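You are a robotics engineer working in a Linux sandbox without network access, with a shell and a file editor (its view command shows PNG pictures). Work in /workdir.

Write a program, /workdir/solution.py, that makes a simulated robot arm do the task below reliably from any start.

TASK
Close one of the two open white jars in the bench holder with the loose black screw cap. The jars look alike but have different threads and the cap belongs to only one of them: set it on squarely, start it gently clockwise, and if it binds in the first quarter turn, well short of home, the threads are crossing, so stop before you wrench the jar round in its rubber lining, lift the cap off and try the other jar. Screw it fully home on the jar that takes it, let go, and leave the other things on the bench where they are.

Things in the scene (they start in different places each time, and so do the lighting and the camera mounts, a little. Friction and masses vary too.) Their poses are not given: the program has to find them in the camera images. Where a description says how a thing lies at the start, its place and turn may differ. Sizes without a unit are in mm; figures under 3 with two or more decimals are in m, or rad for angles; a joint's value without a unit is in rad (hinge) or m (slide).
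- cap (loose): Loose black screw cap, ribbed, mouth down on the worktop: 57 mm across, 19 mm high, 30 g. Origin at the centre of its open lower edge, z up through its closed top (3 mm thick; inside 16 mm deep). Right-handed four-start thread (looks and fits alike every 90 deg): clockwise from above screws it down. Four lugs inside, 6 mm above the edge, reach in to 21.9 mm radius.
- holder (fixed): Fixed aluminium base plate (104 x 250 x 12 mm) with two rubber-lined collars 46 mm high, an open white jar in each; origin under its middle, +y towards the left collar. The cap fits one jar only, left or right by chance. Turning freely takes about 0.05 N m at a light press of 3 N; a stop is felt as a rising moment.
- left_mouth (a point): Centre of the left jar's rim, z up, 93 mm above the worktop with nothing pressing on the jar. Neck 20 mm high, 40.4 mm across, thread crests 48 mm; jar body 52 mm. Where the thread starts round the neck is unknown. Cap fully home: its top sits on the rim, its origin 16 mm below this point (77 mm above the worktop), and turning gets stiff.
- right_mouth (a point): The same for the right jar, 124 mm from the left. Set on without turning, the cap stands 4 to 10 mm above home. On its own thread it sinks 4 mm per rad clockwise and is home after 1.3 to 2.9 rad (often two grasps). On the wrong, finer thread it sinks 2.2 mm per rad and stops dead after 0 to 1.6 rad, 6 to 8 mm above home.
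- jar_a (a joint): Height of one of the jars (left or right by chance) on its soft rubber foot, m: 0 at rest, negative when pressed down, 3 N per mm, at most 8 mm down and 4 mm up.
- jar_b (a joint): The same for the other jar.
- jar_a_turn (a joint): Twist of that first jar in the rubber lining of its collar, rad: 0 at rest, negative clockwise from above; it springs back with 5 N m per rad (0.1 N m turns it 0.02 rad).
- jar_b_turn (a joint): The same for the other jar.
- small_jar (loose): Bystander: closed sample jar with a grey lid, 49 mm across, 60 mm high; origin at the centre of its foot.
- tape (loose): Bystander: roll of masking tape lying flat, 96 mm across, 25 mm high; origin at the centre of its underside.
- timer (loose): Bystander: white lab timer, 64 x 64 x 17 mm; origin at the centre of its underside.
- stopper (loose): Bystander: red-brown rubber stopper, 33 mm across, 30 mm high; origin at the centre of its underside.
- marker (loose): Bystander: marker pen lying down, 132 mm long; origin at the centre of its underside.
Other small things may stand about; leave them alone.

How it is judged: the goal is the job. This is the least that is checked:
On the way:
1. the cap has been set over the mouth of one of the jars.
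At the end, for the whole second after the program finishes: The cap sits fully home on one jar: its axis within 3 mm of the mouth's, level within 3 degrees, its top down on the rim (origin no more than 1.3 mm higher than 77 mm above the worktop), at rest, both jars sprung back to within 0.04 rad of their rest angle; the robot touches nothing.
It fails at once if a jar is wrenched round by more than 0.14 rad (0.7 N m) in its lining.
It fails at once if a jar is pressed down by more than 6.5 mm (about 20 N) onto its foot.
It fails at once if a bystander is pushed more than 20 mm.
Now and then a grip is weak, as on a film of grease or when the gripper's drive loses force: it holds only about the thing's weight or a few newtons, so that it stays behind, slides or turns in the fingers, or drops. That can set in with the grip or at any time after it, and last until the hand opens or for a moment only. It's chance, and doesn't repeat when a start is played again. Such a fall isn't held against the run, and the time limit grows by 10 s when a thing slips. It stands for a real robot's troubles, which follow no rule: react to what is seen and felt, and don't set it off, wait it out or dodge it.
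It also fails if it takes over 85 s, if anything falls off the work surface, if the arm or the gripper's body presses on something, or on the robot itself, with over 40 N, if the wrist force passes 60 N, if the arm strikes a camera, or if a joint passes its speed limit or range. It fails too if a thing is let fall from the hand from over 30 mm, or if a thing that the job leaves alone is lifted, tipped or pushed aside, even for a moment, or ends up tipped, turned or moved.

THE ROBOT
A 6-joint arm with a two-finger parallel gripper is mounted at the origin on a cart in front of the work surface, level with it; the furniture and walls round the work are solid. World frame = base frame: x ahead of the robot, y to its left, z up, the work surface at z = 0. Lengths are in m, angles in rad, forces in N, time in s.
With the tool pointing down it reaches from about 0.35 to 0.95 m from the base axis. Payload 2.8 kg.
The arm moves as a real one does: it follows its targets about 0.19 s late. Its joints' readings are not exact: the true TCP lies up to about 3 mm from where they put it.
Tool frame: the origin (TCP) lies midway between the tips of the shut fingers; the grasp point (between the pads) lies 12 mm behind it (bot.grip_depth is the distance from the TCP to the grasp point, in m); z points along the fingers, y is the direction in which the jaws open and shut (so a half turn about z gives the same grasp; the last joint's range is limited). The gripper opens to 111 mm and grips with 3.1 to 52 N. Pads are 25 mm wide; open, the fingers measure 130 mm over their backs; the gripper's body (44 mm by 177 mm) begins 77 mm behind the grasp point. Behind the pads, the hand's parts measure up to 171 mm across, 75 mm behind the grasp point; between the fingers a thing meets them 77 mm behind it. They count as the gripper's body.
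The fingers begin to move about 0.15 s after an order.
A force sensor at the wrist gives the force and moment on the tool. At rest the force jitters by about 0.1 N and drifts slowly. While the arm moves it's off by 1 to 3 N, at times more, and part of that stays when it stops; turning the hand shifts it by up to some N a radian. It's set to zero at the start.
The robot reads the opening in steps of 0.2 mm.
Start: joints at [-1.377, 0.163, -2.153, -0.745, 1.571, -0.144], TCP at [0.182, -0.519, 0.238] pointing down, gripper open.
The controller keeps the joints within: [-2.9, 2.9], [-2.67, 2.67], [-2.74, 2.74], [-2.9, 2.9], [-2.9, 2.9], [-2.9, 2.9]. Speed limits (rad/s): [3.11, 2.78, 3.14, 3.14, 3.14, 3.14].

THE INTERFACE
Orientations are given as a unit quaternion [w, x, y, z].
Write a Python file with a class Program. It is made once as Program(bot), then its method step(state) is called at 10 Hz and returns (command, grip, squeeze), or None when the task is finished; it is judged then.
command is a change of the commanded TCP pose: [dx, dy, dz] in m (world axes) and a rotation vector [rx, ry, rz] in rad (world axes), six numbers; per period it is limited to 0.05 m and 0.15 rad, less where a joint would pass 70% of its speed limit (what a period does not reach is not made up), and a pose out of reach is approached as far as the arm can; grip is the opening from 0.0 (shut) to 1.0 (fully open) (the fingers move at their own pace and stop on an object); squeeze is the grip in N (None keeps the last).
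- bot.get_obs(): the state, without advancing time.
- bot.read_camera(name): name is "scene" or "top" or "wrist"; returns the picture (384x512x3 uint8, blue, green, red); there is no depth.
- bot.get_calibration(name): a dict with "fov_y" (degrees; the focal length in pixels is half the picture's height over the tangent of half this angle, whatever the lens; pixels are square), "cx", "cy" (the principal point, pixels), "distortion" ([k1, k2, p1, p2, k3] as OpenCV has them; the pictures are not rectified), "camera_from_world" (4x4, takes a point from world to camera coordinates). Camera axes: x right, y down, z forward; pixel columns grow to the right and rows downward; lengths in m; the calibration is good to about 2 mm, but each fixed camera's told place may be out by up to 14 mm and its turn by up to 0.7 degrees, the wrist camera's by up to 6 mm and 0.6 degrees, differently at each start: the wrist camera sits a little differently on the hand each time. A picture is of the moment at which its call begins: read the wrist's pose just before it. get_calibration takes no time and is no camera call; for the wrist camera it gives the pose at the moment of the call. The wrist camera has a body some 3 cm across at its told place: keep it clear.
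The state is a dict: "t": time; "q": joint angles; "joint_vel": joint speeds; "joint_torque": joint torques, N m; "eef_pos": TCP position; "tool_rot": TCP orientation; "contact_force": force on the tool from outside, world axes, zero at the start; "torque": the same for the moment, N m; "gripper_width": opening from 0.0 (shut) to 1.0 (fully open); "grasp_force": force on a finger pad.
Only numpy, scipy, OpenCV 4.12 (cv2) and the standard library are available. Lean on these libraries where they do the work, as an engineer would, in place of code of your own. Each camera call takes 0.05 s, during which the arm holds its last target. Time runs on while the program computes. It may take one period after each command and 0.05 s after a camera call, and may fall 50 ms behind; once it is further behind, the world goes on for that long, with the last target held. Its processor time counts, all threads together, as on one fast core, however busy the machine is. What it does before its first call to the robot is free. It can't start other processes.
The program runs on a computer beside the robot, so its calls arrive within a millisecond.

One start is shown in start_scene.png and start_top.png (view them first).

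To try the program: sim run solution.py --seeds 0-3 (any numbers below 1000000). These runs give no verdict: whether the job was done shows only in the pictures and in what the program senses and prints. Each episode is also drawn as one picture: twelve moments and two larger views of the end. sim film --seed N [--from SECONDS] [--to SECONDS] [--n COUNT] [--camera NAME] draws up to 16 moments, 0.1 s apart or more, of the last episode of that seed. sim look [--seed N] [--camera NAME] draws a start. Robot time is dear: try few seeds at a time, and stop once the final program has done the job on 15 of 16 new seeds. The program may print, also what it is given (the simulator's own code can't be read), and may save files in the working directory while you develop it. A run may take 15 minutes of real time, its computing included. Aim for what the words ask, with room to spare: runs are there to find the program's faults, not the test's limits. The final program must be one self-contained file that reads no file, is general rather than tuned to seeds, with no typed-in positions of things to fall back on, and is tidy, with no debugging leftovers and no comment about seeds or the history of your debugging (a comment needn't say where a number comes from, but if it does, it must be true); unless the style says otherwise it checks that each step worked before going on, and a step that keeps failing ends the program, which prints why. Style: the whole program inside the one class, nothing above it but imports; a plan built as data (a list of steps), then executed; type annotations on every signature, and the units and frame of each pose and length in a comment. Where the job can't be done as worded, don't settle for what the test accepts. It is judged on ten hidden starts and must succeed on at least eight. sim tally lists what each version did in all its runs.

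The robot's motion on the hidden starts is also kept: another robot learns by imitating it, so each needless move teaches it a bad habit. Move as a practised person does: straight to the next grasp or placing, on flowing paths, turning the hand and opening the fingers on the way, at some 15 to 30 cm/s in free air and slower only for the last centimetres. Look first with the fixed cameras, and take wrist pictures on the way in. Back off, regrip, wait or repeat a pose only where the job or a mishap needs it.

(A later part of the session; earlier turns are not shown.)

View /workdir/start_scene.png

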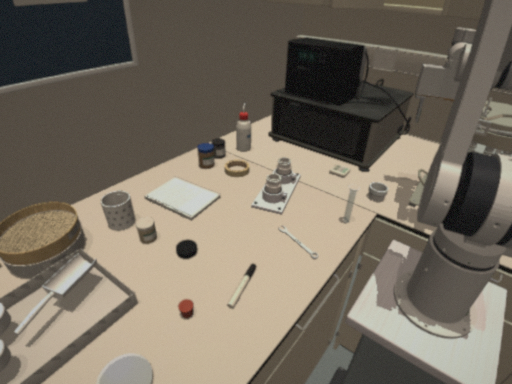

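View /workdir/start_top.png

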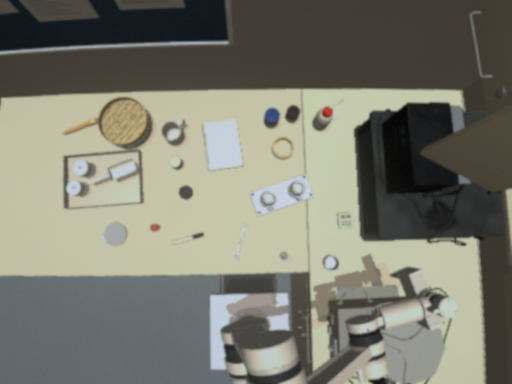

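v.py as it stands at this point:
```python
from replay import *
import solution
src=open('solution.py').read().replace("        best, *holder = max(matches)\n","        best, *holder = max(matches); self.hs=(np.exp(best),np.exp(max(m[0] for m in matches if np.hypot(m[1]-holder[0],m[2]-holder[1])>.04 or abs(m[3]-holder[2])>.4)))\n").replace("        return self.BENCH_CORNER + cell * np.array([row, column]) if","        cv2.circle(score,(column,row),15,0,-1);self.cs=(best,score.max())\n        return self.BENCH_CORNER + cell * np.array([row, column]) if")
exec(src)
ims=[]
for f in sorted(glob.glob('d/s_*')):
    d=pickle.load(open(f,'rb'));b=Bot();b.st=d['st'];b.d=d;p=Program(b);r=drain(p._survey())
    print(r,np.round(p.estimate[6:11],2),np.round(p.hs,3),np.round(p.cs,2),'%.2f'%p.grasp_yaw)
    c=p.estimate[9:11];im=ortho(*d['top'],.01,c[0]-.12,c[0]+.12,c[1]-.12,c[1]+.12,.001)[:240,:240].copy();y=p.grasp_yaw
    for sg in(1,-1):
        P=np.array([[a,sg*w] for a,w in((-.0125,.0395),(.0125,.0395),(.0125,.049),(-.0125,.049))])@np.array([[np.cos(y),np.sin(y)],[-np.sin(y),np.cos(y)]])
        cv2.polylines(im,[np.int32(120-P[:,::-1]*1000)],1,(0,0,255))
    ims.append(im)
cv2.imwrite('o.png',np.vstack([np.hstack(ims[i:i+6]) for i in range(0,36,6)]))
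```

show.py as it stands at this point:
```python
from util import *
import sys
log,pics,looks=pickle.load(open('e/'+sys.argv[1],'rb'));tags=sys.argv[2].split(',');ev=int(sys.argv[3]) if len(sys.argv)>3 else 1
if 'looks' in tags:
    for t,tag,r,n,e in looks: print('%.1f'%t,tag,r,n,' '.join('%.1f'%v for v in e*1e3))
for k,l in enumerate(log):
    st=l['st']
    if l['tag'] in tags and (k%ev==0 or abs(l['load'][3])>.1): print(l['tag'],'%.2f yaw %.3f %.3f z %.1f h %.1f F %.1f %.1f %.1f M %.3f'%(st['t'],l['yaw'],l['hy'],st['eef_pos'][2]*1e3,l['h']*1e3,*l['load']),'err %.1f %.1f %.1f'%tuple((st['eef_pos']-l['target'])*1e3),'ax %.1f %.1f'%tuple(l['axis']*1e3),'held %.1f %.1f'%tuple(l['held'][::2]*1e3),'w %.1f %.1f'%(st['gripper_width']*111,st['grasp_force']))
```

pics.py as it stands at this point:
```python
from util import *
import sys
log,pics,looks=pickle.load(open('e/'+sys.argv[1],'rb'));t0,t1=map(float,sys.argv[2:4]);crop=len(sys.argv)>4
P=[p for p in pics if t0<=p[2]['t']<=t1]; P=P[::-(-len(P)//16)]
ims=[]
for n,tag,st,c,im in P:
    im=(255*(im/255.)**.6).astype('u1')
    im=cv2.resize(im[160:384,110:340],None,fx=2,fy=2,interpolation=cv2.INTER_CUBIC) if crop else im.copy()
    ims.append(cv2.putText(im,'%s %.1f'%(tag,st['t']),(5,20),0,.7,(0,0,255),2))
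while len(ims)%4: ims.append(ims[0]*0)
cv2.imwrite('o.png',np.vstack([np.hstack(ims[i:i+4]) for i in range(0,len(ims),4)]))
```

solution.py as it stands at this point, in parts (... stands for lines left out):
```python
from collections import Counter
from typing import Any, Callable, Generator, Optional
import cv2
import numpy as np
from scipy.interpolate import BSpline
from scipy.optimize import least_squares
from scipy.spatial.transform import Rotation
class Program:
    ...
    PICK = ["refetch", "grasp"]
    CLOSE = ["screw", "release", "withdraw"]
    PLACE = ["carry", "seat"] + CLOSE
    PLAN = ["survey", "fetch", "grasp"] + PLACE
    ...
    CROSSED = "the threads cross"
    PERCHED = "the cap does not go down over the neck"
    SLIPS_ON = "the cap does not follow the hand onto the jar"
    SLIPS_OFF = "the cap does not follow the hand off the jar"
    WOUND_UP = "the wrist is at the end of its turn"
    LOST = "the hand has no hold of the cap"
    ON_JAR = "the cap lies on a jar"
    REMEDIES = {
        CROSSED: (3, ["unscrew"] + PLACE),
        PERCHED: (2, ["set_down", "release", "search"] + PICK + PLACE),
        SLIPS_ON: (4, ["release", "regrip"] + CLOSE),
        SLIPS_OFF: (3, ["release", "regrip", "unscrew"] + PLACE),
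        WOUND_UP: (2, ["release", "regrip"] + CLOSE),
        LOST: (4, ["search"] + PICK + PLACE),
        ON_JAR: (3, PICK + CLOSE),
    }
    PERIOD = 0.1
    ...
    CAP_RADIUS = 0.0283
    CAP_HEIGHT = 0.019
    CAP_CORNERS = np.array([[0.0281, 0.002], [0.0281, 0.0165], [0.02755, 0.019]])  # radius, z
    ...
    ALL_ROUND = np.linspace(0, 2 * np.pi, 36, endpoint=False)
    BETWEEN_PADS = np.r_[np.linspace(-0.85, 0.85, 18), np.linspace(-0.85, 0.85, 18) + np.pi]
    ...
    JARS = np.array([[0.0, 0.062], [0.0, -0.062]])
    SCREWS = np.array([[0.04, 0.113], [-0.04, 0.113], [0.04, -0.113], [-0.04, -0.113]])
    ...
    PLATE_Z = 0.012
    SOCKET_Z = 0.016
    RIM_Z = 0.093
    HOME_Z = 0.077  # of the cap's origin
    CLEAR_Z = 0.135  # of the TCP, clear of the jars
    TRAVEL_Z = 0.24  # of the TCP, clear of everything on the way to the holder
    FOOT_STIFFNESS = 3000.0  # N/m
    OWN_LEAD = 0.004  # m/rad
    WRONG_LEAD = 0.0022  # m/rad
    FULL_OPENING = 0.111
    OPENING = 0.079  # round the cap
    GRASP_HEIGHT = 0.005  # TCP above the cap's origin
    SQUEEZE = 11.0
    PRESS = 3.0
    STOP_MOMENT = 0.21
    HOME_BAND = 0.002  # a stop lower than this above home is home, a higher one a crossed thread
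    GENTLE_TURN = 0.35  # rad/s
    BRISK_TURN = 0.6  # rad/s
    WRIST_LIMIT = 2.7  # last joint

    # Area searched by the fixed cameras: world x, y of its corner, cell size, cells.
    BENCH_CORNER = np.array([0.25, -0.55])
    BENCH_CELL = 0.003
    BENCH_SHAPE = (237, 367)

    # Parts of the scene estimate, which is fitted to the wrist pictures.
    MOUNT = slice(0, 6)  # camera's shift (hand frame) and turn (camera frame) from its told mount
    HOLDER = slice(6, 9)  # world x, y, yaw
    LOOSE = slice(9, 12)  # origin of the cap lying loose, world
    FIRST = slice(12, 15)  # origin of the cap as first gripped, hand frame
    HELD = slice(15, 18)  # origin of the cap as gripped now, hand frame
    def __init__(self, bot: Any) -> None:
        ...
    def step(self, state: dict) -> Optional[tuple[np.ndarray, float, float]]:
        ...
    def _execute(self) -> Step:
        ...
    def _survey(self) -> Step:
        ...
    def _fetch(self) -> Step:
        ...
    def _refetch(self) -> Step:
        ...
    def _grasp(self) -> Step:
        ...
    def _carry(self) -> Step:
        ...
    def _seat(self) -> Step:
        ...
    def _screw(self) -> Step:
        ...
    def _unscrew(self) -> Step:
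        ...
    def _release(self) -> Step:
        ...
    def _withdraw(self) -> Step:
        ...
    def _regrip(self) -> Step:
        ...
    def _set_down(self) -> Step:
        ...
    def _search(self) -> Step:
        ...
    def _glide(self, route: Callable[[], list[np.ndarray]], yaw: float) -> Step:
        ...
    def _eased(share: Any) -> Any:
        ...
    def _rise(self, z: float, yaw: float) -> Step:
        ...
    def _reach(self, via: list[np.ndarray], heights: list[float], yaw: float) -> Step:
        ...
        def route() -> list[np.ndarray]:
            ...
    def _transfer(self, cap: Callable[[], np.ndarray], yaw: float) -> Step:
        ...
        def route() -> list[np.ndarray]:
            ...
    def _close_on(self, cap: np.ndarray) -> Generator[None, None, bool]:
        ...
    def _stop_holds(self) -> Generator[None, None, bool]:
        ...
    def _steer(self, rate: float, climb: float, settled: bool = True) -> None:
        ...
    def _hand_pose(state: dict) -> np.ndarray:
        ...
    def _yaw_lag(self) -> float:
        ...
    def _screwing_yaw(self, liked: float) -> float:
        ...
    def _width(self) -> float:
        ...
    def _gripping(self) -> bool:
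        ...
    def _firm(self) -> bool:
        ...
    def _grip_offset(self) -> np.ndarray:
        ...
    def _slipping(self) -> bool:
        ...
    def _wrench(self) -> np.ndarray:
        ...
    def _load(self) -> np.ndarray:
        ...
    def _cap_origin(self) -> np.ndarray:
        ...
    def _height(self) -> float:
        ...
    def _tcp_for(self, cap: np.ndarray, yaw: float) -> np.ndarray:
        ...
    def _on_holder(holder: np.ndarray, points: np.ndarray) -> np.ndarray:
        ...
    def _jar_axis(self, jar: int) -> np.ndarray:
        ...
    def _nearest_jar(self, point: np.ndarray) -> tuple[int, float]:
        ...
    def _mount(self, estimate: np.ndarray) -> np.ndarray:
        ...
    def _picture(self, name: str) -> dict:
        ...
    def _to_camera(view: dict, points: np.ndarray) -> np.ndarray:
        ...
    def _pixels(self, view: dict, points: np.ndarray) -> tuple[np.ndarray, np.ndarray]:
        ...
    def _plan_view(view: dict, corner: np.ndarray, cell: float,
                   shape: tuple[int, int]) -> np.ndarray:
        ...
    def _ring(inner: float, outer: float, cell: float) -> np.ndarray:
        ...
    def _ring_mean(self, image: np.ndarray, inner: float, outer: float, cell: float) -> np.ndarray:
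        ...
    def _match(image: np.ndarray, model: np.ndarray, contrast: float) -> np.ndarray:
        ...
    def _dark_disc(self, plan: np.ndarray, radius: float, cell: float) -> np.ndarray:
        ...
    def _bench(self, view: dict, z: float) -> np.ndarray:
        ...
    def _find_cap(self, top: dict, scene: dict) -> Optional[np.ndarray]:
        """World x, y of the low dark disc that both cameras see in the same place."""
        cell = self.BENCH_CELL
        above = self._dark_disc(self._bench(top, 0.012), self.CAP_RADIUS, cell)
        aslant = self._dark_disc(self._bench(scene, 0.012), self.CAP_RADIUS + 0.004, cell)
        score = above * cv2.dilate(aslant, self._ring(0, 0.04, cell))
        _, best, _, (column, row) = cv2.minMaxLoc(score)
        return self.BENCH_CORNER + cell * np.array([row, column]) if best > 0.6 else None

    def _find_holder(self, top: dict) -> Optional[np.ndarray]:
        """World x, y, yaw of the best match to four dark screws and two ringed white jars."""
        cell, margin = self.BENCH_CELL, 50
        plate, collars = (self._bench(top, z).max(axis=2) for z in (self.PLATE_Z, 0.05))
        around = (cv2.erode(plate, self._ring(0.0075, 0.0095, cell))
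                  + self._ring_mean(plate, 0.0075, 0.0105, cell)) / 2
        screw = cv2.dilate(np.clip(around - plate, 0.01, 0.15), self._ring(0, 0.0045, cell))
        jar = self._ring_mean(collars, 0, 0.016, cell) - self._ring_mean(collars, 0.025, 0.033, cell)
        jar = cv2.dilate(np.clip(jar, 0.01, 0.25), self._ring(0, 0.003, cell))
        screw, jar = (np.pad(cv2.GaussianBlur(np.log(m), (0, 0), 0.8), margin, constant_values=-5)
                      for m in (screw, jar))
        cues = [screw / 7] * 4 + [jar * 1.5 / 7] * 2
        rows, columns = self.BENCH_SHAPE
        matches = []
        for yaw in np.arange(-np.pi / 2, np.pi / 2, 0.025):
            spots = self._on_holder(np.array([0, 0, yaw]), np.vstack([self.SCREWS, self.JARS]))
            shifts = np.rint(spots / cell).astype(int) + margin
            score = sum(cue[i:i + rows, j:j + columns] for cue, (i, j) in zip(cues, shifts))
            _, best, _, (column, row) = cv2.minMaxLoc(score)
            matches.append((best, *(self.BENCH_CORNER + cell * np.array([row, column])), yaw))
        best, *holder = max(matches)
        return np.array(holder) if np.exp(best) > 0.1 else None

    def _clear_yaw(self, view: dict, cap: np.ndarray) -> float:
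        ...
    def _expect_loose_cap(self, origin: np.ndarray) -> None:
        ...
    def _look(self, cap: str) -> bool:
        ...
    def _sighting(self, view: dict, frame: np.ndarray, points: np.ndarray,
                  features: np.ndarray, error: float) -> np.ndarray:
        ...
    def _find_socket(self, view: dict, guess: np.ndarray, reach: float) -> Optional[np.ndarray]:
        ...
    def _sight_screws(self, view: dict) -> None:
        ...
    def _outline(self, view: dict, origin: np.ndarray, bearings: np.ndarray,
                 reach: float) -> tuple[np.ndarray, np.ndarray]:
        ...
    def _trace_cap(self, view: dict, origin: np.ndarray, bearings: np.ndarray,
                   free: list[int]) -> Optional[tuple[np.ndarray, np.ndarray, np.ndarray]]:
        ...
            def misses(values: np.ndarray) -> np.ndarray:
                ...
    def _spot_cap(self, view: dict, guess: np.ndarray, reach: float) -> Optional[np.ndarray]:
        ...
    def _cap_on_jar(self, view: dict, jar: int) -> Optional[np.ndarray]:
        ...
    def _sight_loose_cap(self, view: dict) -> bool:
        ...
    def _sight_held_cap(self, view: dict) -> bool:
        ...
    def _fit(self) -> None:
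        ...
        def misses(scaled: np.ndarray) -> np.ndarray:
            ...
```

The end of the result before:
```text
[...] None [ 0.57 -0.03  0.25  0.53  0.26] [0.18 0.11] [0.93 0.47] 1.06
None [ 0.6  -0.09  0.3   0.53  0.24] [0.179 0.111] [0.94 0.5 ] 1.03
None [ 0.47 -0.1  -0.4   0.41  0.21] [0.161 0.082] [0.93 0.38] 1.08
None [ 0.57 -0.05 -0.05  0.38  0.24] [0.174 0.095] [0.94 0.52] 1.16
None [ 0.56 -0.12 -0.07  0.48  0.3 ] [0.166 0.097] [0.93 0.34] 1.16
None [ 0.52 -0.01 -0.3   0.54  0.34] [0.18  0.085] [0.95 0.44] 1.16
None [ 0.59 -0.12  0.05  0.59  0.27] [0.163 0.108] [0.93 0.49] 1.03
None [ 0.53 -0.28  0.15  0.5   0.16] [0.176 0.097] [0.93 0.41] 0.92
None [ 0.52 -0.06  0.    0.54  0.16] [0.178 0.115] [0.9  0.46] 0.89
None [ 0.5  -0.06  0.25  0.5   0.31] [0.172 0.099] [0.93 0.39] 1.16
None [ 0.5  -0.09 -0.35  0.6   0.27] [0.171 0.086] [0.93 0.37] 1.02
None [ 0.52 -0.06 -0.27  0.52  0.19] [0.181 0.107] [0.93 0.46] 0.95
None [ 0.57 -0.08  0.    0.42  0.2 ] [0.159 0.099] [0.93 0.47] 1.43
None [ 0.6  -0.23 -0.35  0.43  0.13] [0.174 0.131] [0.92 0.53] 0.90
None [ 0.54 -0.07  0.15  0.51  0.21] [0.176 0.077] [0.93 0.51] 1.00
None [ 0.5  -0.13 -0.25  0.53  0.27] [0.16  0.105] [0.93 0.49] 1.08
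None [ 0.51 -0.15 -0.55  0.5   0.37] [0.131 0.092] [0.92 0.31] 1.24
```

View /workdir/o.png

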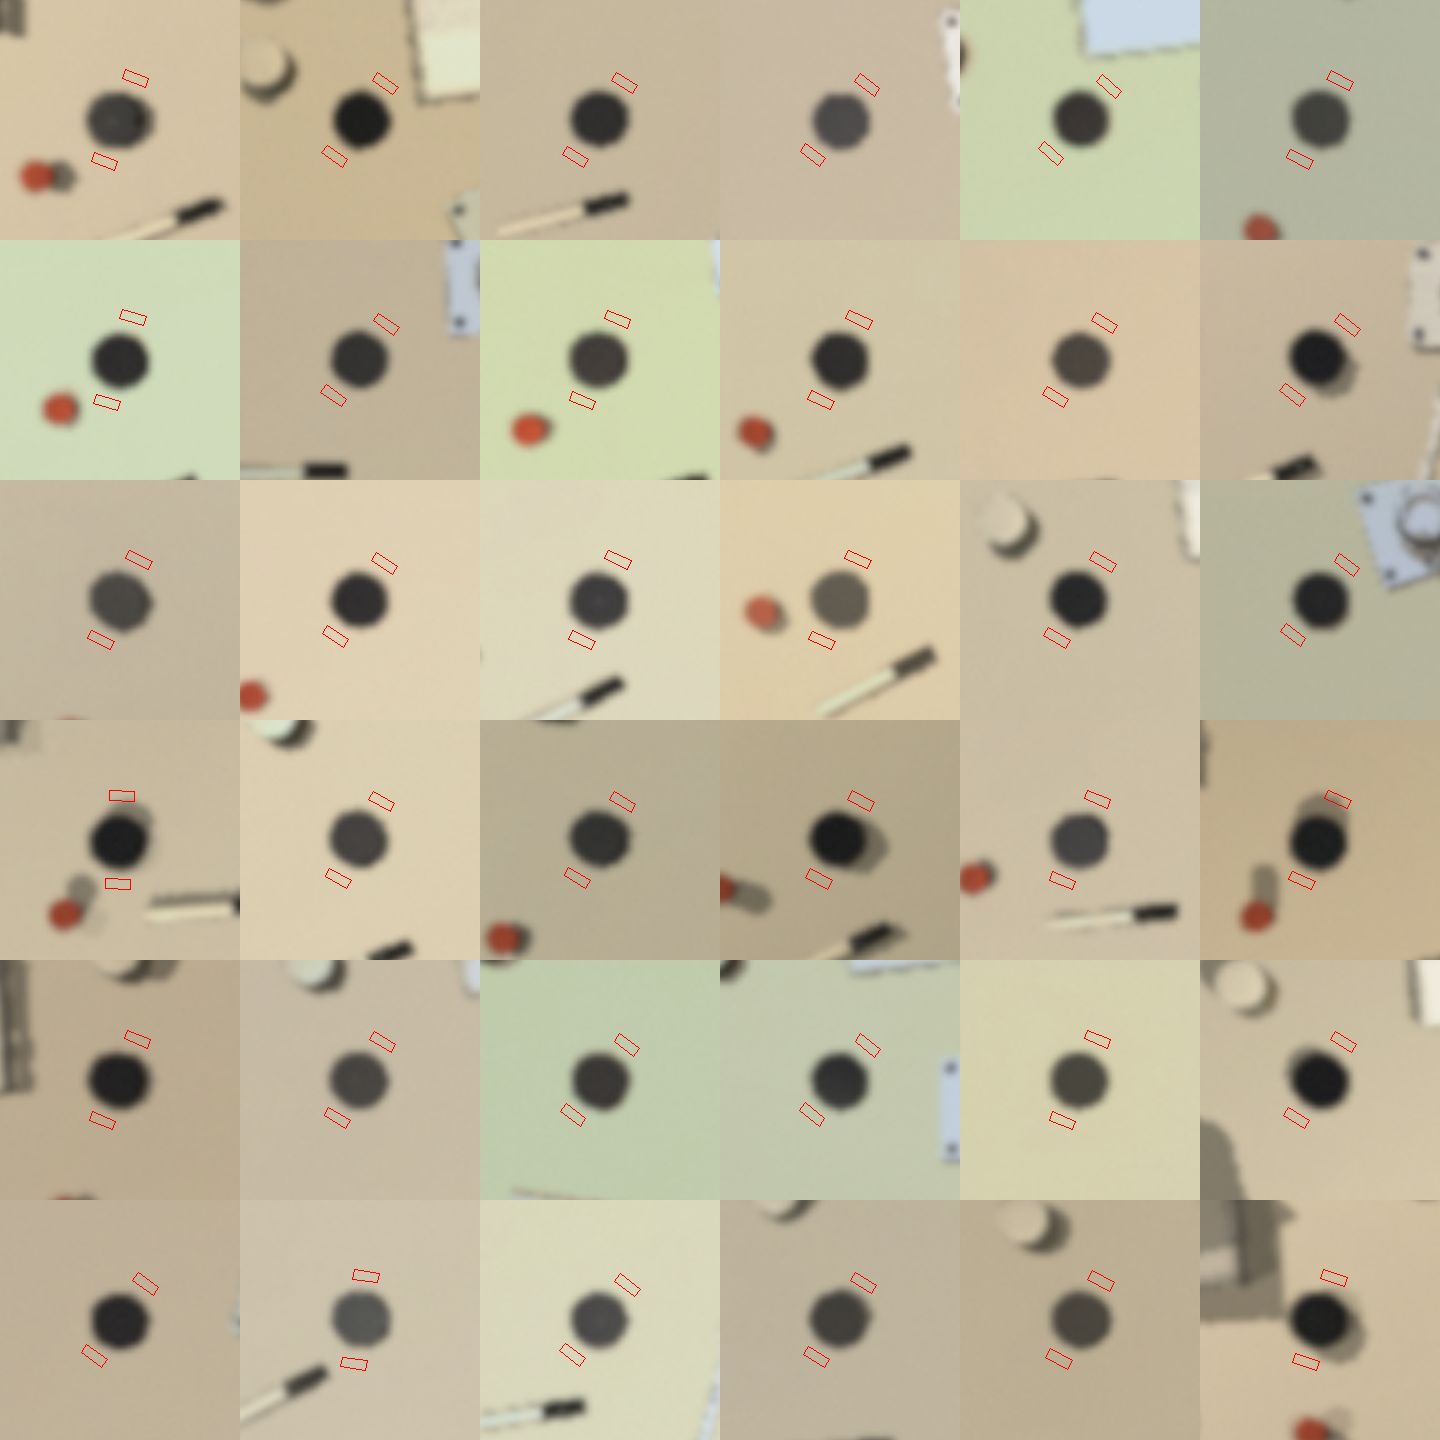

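```bash
cd /workdir; python3 - <<'E'
s=open('solution.py').read()
def rep(a,b):
    global s
    assert s.count(a)==1,a
    s=s.replace(a,b)
rep('''        matches = []
''','''        places = self.BENCH_CORNER + cell * np.dstack(np.indices(self.BENCH_SHAPE))
        in_reach = np.uint8(np.linalg.norm(places, axis=2) < self.REACH)
        matches = []
''')
rep('''            _, best, _, (column, row) = cv2.minMaxLoc(score)
            matches.append((best, *(self.BENCH_CORNER + cell * np.array([row, column])), yaw))
''','''            _, best, _, (column, row) = cv2.minMaxLoc(score, in_reach)
            matches.append((best, *places[row, column], yaw))
''')
rep('np.exp(best) > 0.1 ','np.exp(best) > 0.09 ')
rep('''    WRIST_LIMIT = 2.7  # last joint
''','''    WRIST_LIMIT = 2.7  # last joint
    REACH = 0.82  # from the base axis, within which the arm can work on both jars
''')
open('solution.py','w').write(s)
E
OMP_NUM_THREADS=1 python3 v.py | cut -d'[' -f3 | tr '\n' ' '; python3 mk.py; sim run dev.py --seeds 112-117 | grep -v drawn
```

```text
0.184 0.084]  0.182 0.095]  0.166 0.087]  0.175 0.084]  0.176 0.084]  0.173 0.072]  0.17 0.09]  0.179 0.098]  0.163 0.096]  0.175 0.098]  0.169 0.072]  0.164 0.086]  0.18  0.075]  0.179 0.078]  0.178 0.105]  0.167 0.083]  0.178 0.079]  0.179 0.092]  0.167 0.097]  0.18 0.09]  0.179 0.081]  0.161 0.078]  0.174 0.094]  0.166 0.097]  0.18  0.074]  0.163 0.073]  0.176 0.093]  0.178 0.092]  0.172 0.083]  0.171 0.086]  0.181 0.088]  0.159 0.081]  0.174 0.088]  0.176 0.069]  0.16  0.068]  0.131 0.087]  seed 112: ran (18.85 s)
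  peaks (forces smoothed over 0.04 s; joint_speed as a share of its limit): {'wrist_N': 8.13, 'joint_speed': 0.24}
  printed:
    At 3.9 s, step 'fetch': the hand has no hold of the cap.
    The cap is home on the left jar.
    r_9609902597.pkl survey 0.0; fetch 3.9; release 4.0; search 4.0; refetch 5.1; grasp 5.5; carry 8.1; seat 9.7 h=10.4 turned=0.00; screw 16.2 h=-0.4 turned=2.65; release 16.6; withdraw 17.5
    M 0.32 Fz -0.7..7.5 side 4.4 yaw 1.15 missed [] fetch [(0, 2), (0, 3), (0, 4), (0, 3), (0, 2), (0, 2)]
seed 113: ran (24.8 s)
  peaks (forces smoothed over 0.04 s; joint_speed as a share of its limit): {'wrist_N': 6.96, 'joint_speed': 0.26}
  printed:
    At 11.4 s, step 'screw': the threads cross.
    The cap is home on the right jar.
    r_9611058136.pkl survey 0.0; fetch 4.8; grasp 5.2; carry 7.8; seat 9.8 h=6.1 turned=0.00; screw 11.4 h=5.2 turned=0.31; unscrew 12.8 h=12.4 turned=-0.05; carry 14.4; seat 16.3 h=6.1 turned=0.00; screw 22.2 h=-2.1 turned=2.28; release 22.6; withdraw 23.4
    M 0.39 Fz -1.9..6.7 side 6.8 yaw 1.03 missed [] fetch [(0, 2), (0, 4), (0, 4), (0, 2), (1, 2), (1, 0), (1, 0), (1, 0), (1, 0)]
seed 114: ran (18.85 s)
  peaks (forces smoothed over 0.04 s; joint_speed as a share of its limit): {'wrist_N': 6.32, 'joint_speed': 0.27}
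  printed:
    The cap is home on the left jar.
    r_9599094518.pkl survey 0.0; fetch 4.4; grasp 4.8; carry 7.7; seat 9.3 h=8.6 turned=0.00; screw 16.2 h=-1.6 turned=2.72; release 16.6; withdraw 17.5
    M 0.38 Fz -0.4..6.8 side 4.0 yaw 0.92 missed [] fetch [(0, 2), (0, 3), (0, 3), (0, 2), (1, 1), (1, 0), (1, 0), (1, 0)]
seed 115: ran (24.35 s)
  peaks (forces smoothed over 0.04 s; joint_speed as a share of its limit): {'wrist_N': 6.89, 'joint_speed': 0.28}
  printed:
    At 9.3 s, step 'seat': the cap does not follow the hand onto the jar.
    At 10.7 s, step 'screw': the cap does not follow the hand onto the jar.
    At 13.6 s, step 'screw': the threads cross.
    The cap is home on the right jar.
    r_9617507299.pkl survey 0.0; fetch 4.3; grasp 4.8; carry 6.9; seat 9.3 h=6.5 turned=0.00; release 9.7; regrip 10.4; screw 10.7 h=6.3 turned=0.04; release 10.9; regrip 11.7; screw 13.6 h=5.6 turned=0.44; unscrew 14.7 h=11.2 turned=-0.01; carry 16.3; seat 18.6 h=2.3 turned=0.00; screw 21.8 h=-2.1 turned=1.32; release 22.1; withdraw 23.0
    M 0.32 Fz -0.7..6.9 side 3.3 yaw 0.89 missed [] fetch [(0, 0), (0, 4), (1, 3), (1, 3), (1, 1), (1, 0), (1, 0)]
seed 116: ran (25.95 s)
  peaks (forces smoothed over 0.04 s; joint_speed as a share of its limit): {'wrist_N': 7.35, 'joint_speed': 0.27}
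  printed:
    At 11.6 s, step 'screw': the threads cross.
    The cap is home on the right jar.
    r_9657569193.pkl survey 0.0; fetch 4.8; grasp 5.2; carry 7.8; seat 9.8 h=7.2 turned=0.00; screw 11.6 h=6.0 turned=0.40; unscrew 12.8 h=12.4 turned=-0.05; carry 14.5; seat 16.4 h=7.3 turned=0.00; screw 23.4 h=-2.2 turned=2.68; release 23.7; withdraw 24.6
    M 0.38 Fz -0.9..7.7 side 3.9 yaw 1.16 missed [] fetch [(0, 2), (0, 4), (0, 3), (0, 2), (1, 1), (0, 0), (1, 0), (1, 0), (1, 0)]
seed 117: ran (26.0 s)
  peaks (forces smoothed over 0.04 s; joint_speed as a share of its limit): {'wrist_N': 7.85, 'joint_speed': 0.28}
  printed:
    At 12.8 s, step 'screw': the threads cross.
    The cap is home on the right jar.
    r_9649712832.pkl survey 0.0; fetch 4.8; grasp 5.2; carry 7.8; seat 9.7 h=7.7 turned=0.00; screw 12.8 h=5.8 turned=0.83; unscrew 14.4 h=12.7 turned=-0.07; carry 16.1; seat 18.1 h=6.3 turned=0.00; screw 23.4 h=-1.1 turned=2.01; release 23.8; withdraw 24.6
    M 0.37 Fz -1.3..7.6 side 7.3 yaw 1.02 missed [] fetch [(0, 2), (0, 4), (0, 4), (0, 4), (0, 2), (1, 2), (1, 0), (1, 0), (1, 0)]
6 run
```

```bash
cd /workdir; python3 show.py r_9609902597.pkl looks | head -14;  python3 show.py r_9617507299.pkl seat,screw,release,regrip | awk '$2>8.6&&$2<12'; python3 pics.py r_9609902597.pkl 0.5 5.5
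```

View /workdir/o.png

```text
1.9 fetch False 2 0.0 0.3 0.1 0.0 -0.4 -0.0 516.2 -31.2 -282.4 544.0 344.0 0.0 0.0 0.0 0.0 0.0 0.0 0.0
2.2 fetch False 3 -1.7 7.8 0.2 -3.2 -3.1 3.9 516.5 -22.7 -287.0 544.0 344.0 0.0 0.0 0.0 0.0 0.0 0.0 0.0
2.6 fetch False 4 -2.3 5.6 -0.4 -1.9 -6.2 3.3 516.2 -23.7 -286.0 544.0 344.0 0.0 0.0 0.0 0.0 0.0 0.0 0.0
3.0 fetch False 3 -3.0 4.9 -0.4 -0.3 -7.8 2.4 516.1 -23.7 -285.8 544.0 344.0 0.0 0.0 0.0 0.0 0.0 0.0 0.0
3.3 fetch False 2 -2.3 4.7 -0.3 -1.5 -8.8 0.5 516.3 -23.4 -284.2 544.0 344.0 0.0 0.0 0.0 0.0 0.0 0.0 0.0
3.6 fetch False 2 -0.6 5.1 -0.4 -5.3 -8.8 -0.8 516.4 -22.9 -282.9 544.0 344.0 0.0 0.0 0.0 0.0 0.0 0.0 0.0
4.0 refetch True 0 -0.8 4.2 0.2 -4.7 -10.4 -0.3 516.5 -23.2 -283.7 538.7 330.1 -0.0 0.0 0.0 0.0 0.0 0.0 0.0
4.4 refetch True 0 0.0 4.2 -0.5 -8.0 -10.2 0.9 516.2 -23.5 -284.9 538.8 329.1 -0.0 0.0 0.0 0.0 0.0 0.0 0.0
4.8 refetch True 0 0.1 4.8 -0.5 -7.8 -8.8 0.6 516.3 -23.4 -284.4 538.7 329.1 -0.0 0.0 0.0 0.0 0.0 0.0 0.0
5.8 carry True 0 -1.0 1.3 -1.2 -10.6 -13.3 8.2 514.8 -25.8 -292.9 540.2 327.0 -0.0 0.5 0.0 -5.0 0.7 0.0 -4.5
6.1 carry True 0 -1.0 1.4 -1.2 -10.6 -13.2 8.2 514.8 -25.8 -292.8 540.2 327.0 -0.0 0.5 0.0 -5.0 0.7 0.0 -4.5
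6.5 carry True 0 -1.0 1.4 -1.2 -10.6 -13.3 8.2 514.8 -25.8 -292.9 540.2 327.0 -0.0 0.5 0.0 -5.0 0.7 0.0 -4.5
6.8 carry True 1 -0.0 1.6 -1.6 -14.0 -11.2 9.5 514.6 -26.5 -294.2 540.5 327.2 -0.0 1.0 0.0 -5.0 1.2 -0.0 -4.6
7.2 carry True 1 2.4 2.0 -2.0 -19.8 -9.2 10.4 514.9 -27.0 -295.5 541.0 328.3 -0.0 2.5 -0.0 -5.0 2.7 -0.0 -4.5
seat 8.65 yaw 0.893 0.891 z 90.9 h 6.8 F -0.4 -0.3 -0.7 M -0.007 err 0.0 -0.4 3.7 ax 0.0 0.0 held 0.7 -6.8 w 57.3 11.0
seat 8.80 yaw 0.893 0.891 z 89.4 h 5.8 F -0.9 -0.2 0.7 M -0.022 err 0.0 -0.4 3.3 ax 0.0 0.0 held 0.7 -6.8 w 57.3 11.0
seat 8.90 yaw 0.893 0.891 z 88.7 h 5.1 F 0.5 -0.2 0.9 M -0.020 err 0.1 -0.4 3.7 ax 0.0 0.0 held 0.7 -6.8 w 57.3 11.0
seat 9.00 yaw 0.893 0.890 z 87.7 h 6.6 F -0.4 -0.5 1.7 M -0.010 err -0.1 -0.7 3.8 ax 0.0 0.0 held 0.4 -4.7 w 56.8 11.0
seat 9.15 yaw 0.893 0.890 z 86.1 h 4.7 F 0.2 -0.6 1.1 M -0.026 err -0.2 -0.7 3.3 ax 0.0 0.0 held 0.4 -4.7 w 56.8 11.0
seat 9.25 yaw 0.893 0.891 z 85.3 h 4.0 F -0.3 -0.5 1.3 M -0.015 err -0.1 -0.1 3.6 ax 0.0 0.0 held 0.4 -4.7 w 56.8 11.0
release 9.35 yaw 0.893 0.892 z 84.3 h 6.5 F -0.3 -0.3 1.3 M -0.022 err -0.1 0.6 2.6 ax 0.0 0.0 held -0.1 -1.2 w 56.8 11.0
release 9.50 yaw 0.893 0.892 z 82.9 h 6.1 F -0.7 -1.4 4.2 M -0.017 err 0.1 0.9 1.2 ax 0.0 0.0 held -0.1 -1.2 w 56.8 11.0
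release 9.60 yaw 0.893 0.892 z 82.4 h 4.4 F 0.2 0.1 0.6 M -0.021 err 0.0 1.1 0.7 ax 0.0 0.0 held -0.1 -1.2 w 59.5 0.0
regrip 9.70 yaw 0.882 0.893 z 82.2 h 4.0 F -0.3 -0.1 -0.0 M -0.004 err -0.1 1.1 -0.6 ax 0.0 0.0 held -0.1 -1.2 w 70.3 0.0
regrip 9.80 yaw 0.861 0.893 z 82.2 h 4.0 F -0.4 -0.1 0.0 M 0.004 err -0.2 1.0 -2.7 ax 0.0 0.0 held -0.1 -1.2 w 77.8 0.0
regrip 9.90 yaw 0.850 0.886 z 82.2 h 3.9 F -0.3 -0.2 -0.2 M 0.008 err -0.3 0.9 -3.8 ax 0.0 0.0 held -0.1 -1.2 w 78.9 0.0
regrip 10.00 yaw 0.850 0.873 z 82.3 h 4.0 F 0.0 0.0 0.0 M 0.000 err -0.3 1.0 -3.7 ax 0.0 0.0 held -0.1 -1.2 w 78.9 0.0
regrip 10.10 yaw 0.850 0.861 z 82.8 h 4.6 F 0.0 0.0 0.0 M 0.000 err -0.9 1.2 -3.2 ax 0.0 0.0 held -0.1 -1.2 w 78.9 0.0
regrip 10.20 yaw 0.850 0.854 z 84.7 h 6.5 F 0.0 0.0 0.0 M 0.000 err -0.7 1.2 -1.3 ax 0.0 0.0 held -0.1 -1.2 w 76.3 0.0
regrip 10.30 yaw 0.850 0.852 z 86.0 h 7.7 F 0.0 0.0 0.0 M 0.000 err -0.5 1.2 -0.0 ax 0.0 0.0 held -0.1 -1.2 w 65.7 0.0
screw 10.40 yaw 0.838 0.851 z 86.2 h 6.7 F 1.0 -1.3 0.7 M -0.009 err -0.9 0.7 0.3 ax 0.0 0.0 held -0.6 -2.8 w 56.8 11.0
screw 10.55 yaw 0.814 0.849 z 86.3 h 6.8 F 1.3 -1.3 1.0 M 0.012 err -0.9 0.6 0.5 ax 0.0 0.0 held -0.6 -2.8 w 56.8 11.0
release 10.65 yaw 0.814 0.842 z 85.9 h 6.3 F 1.9 -1.8 0.5 M -0.012 err -1.3 0.7 0.2 ax 0.0 0.0 held -0.6 -2.8 w 57.3 1.2
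release 10.75 yaw 0.814 0.828 z 85.8 h 6.1 F 1.8 -1.9 0.2 M -0.017 err -1.4 0.7 0.1 ax 0.0 0.0 held -0.6 -2.8 w 57.5 1.1
release 10.85 yaw 0.814 0.819 z 85.7 h 6.0 F 0.0 -0.5 0.3 M 0.018 err -1.5 0.7 -0.0 ax 0.0 0.0 held -0.6 -2.8 w 60.1 0.0
regrip 10.95 yaw 0.814 0.816 z 85.7 h 6.0 F -0.3 -0.6 0.4 M 0.002 err -1.4 0.9 -0.7 ax 0.0 0.0 held -0.6 -2.8 w 71.0 0.0
regrip 11.05 yaw 0.814 0.814 z 86.1 h 6.4 F -0.2 -0.1 0.2 M -0.002 err -0.5 1.0 -1.3 ax 0.0 0.0 held -0.6 -2.8 w 78.0 0.0
regrip 11.15 yaw 0.814 0.814 z 86.4 h 6.7 F -0.1 -0.4 0.2 M 0.004 err 0.2 1.0 -1.6 ax 0.0 0.0 held -0.6 -2.8 w 78.9 0.0
regrip 11.25 yaw 0.814 0.814 z 86.3 h 6.5 F 0.0 0.0 0.0 M 0.000 err -0.3 1.1 -1.7 ax 0.0 0.0 held -0.6 -2.8 w 78.9 0.0
regrip 11.35 yaw 0.814 0.814 z 87.4 h 7.6 F 0.0 0.0 0.0 M 0.000 err -0.0 1.0 -0.6 ax 0.0 0.0 held -0.6 -2.8 w 78.9 0.0
regrip 11.45 yaw 0.814 0.814 z 88.4 h 8.7 F 0.0 0.0 0.0 M 0.000 err 0.2 1.0 0.5 ax 0.0 0.0 held -0.6 -2.8 w 76.3 0.0
regrip 11.55 yaw 0.814 0.814 z 88.7 h 8.9 F 0.0 0.0 0.0 M 0.000 err 0.2 1.0 0.7 ax 0.0 0.0 held -0.6 -2.8 w 65.7 0.0
screw 11.65 yaw 0.802 0.814 z 88.6 h 6.4 F -0.1 -0.2 -0.2 M -0.012 err -0.0 0.8 0.7 ax 0.0 0.0 held -0.3 -5.2 w 56.8 11.0
screw 11.80 yaw 0.778 0.814 z 88.7 h 6.5 F -0.0 0.1 0.1 M -0.019 err 0.0 0.8 0.9 ax 0.0 0.0 held -0.3 -5.2 w 56.8 11.0
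screw 11.90 yaw 0.743 0.808 z 88.6 h 6.4 F 0.1 0.2 -0.1 M -0.012 err -0.0 0.8 1.2 ax 0.0 0.0 held -0.3 -5.2 w 56.8 11.0
```

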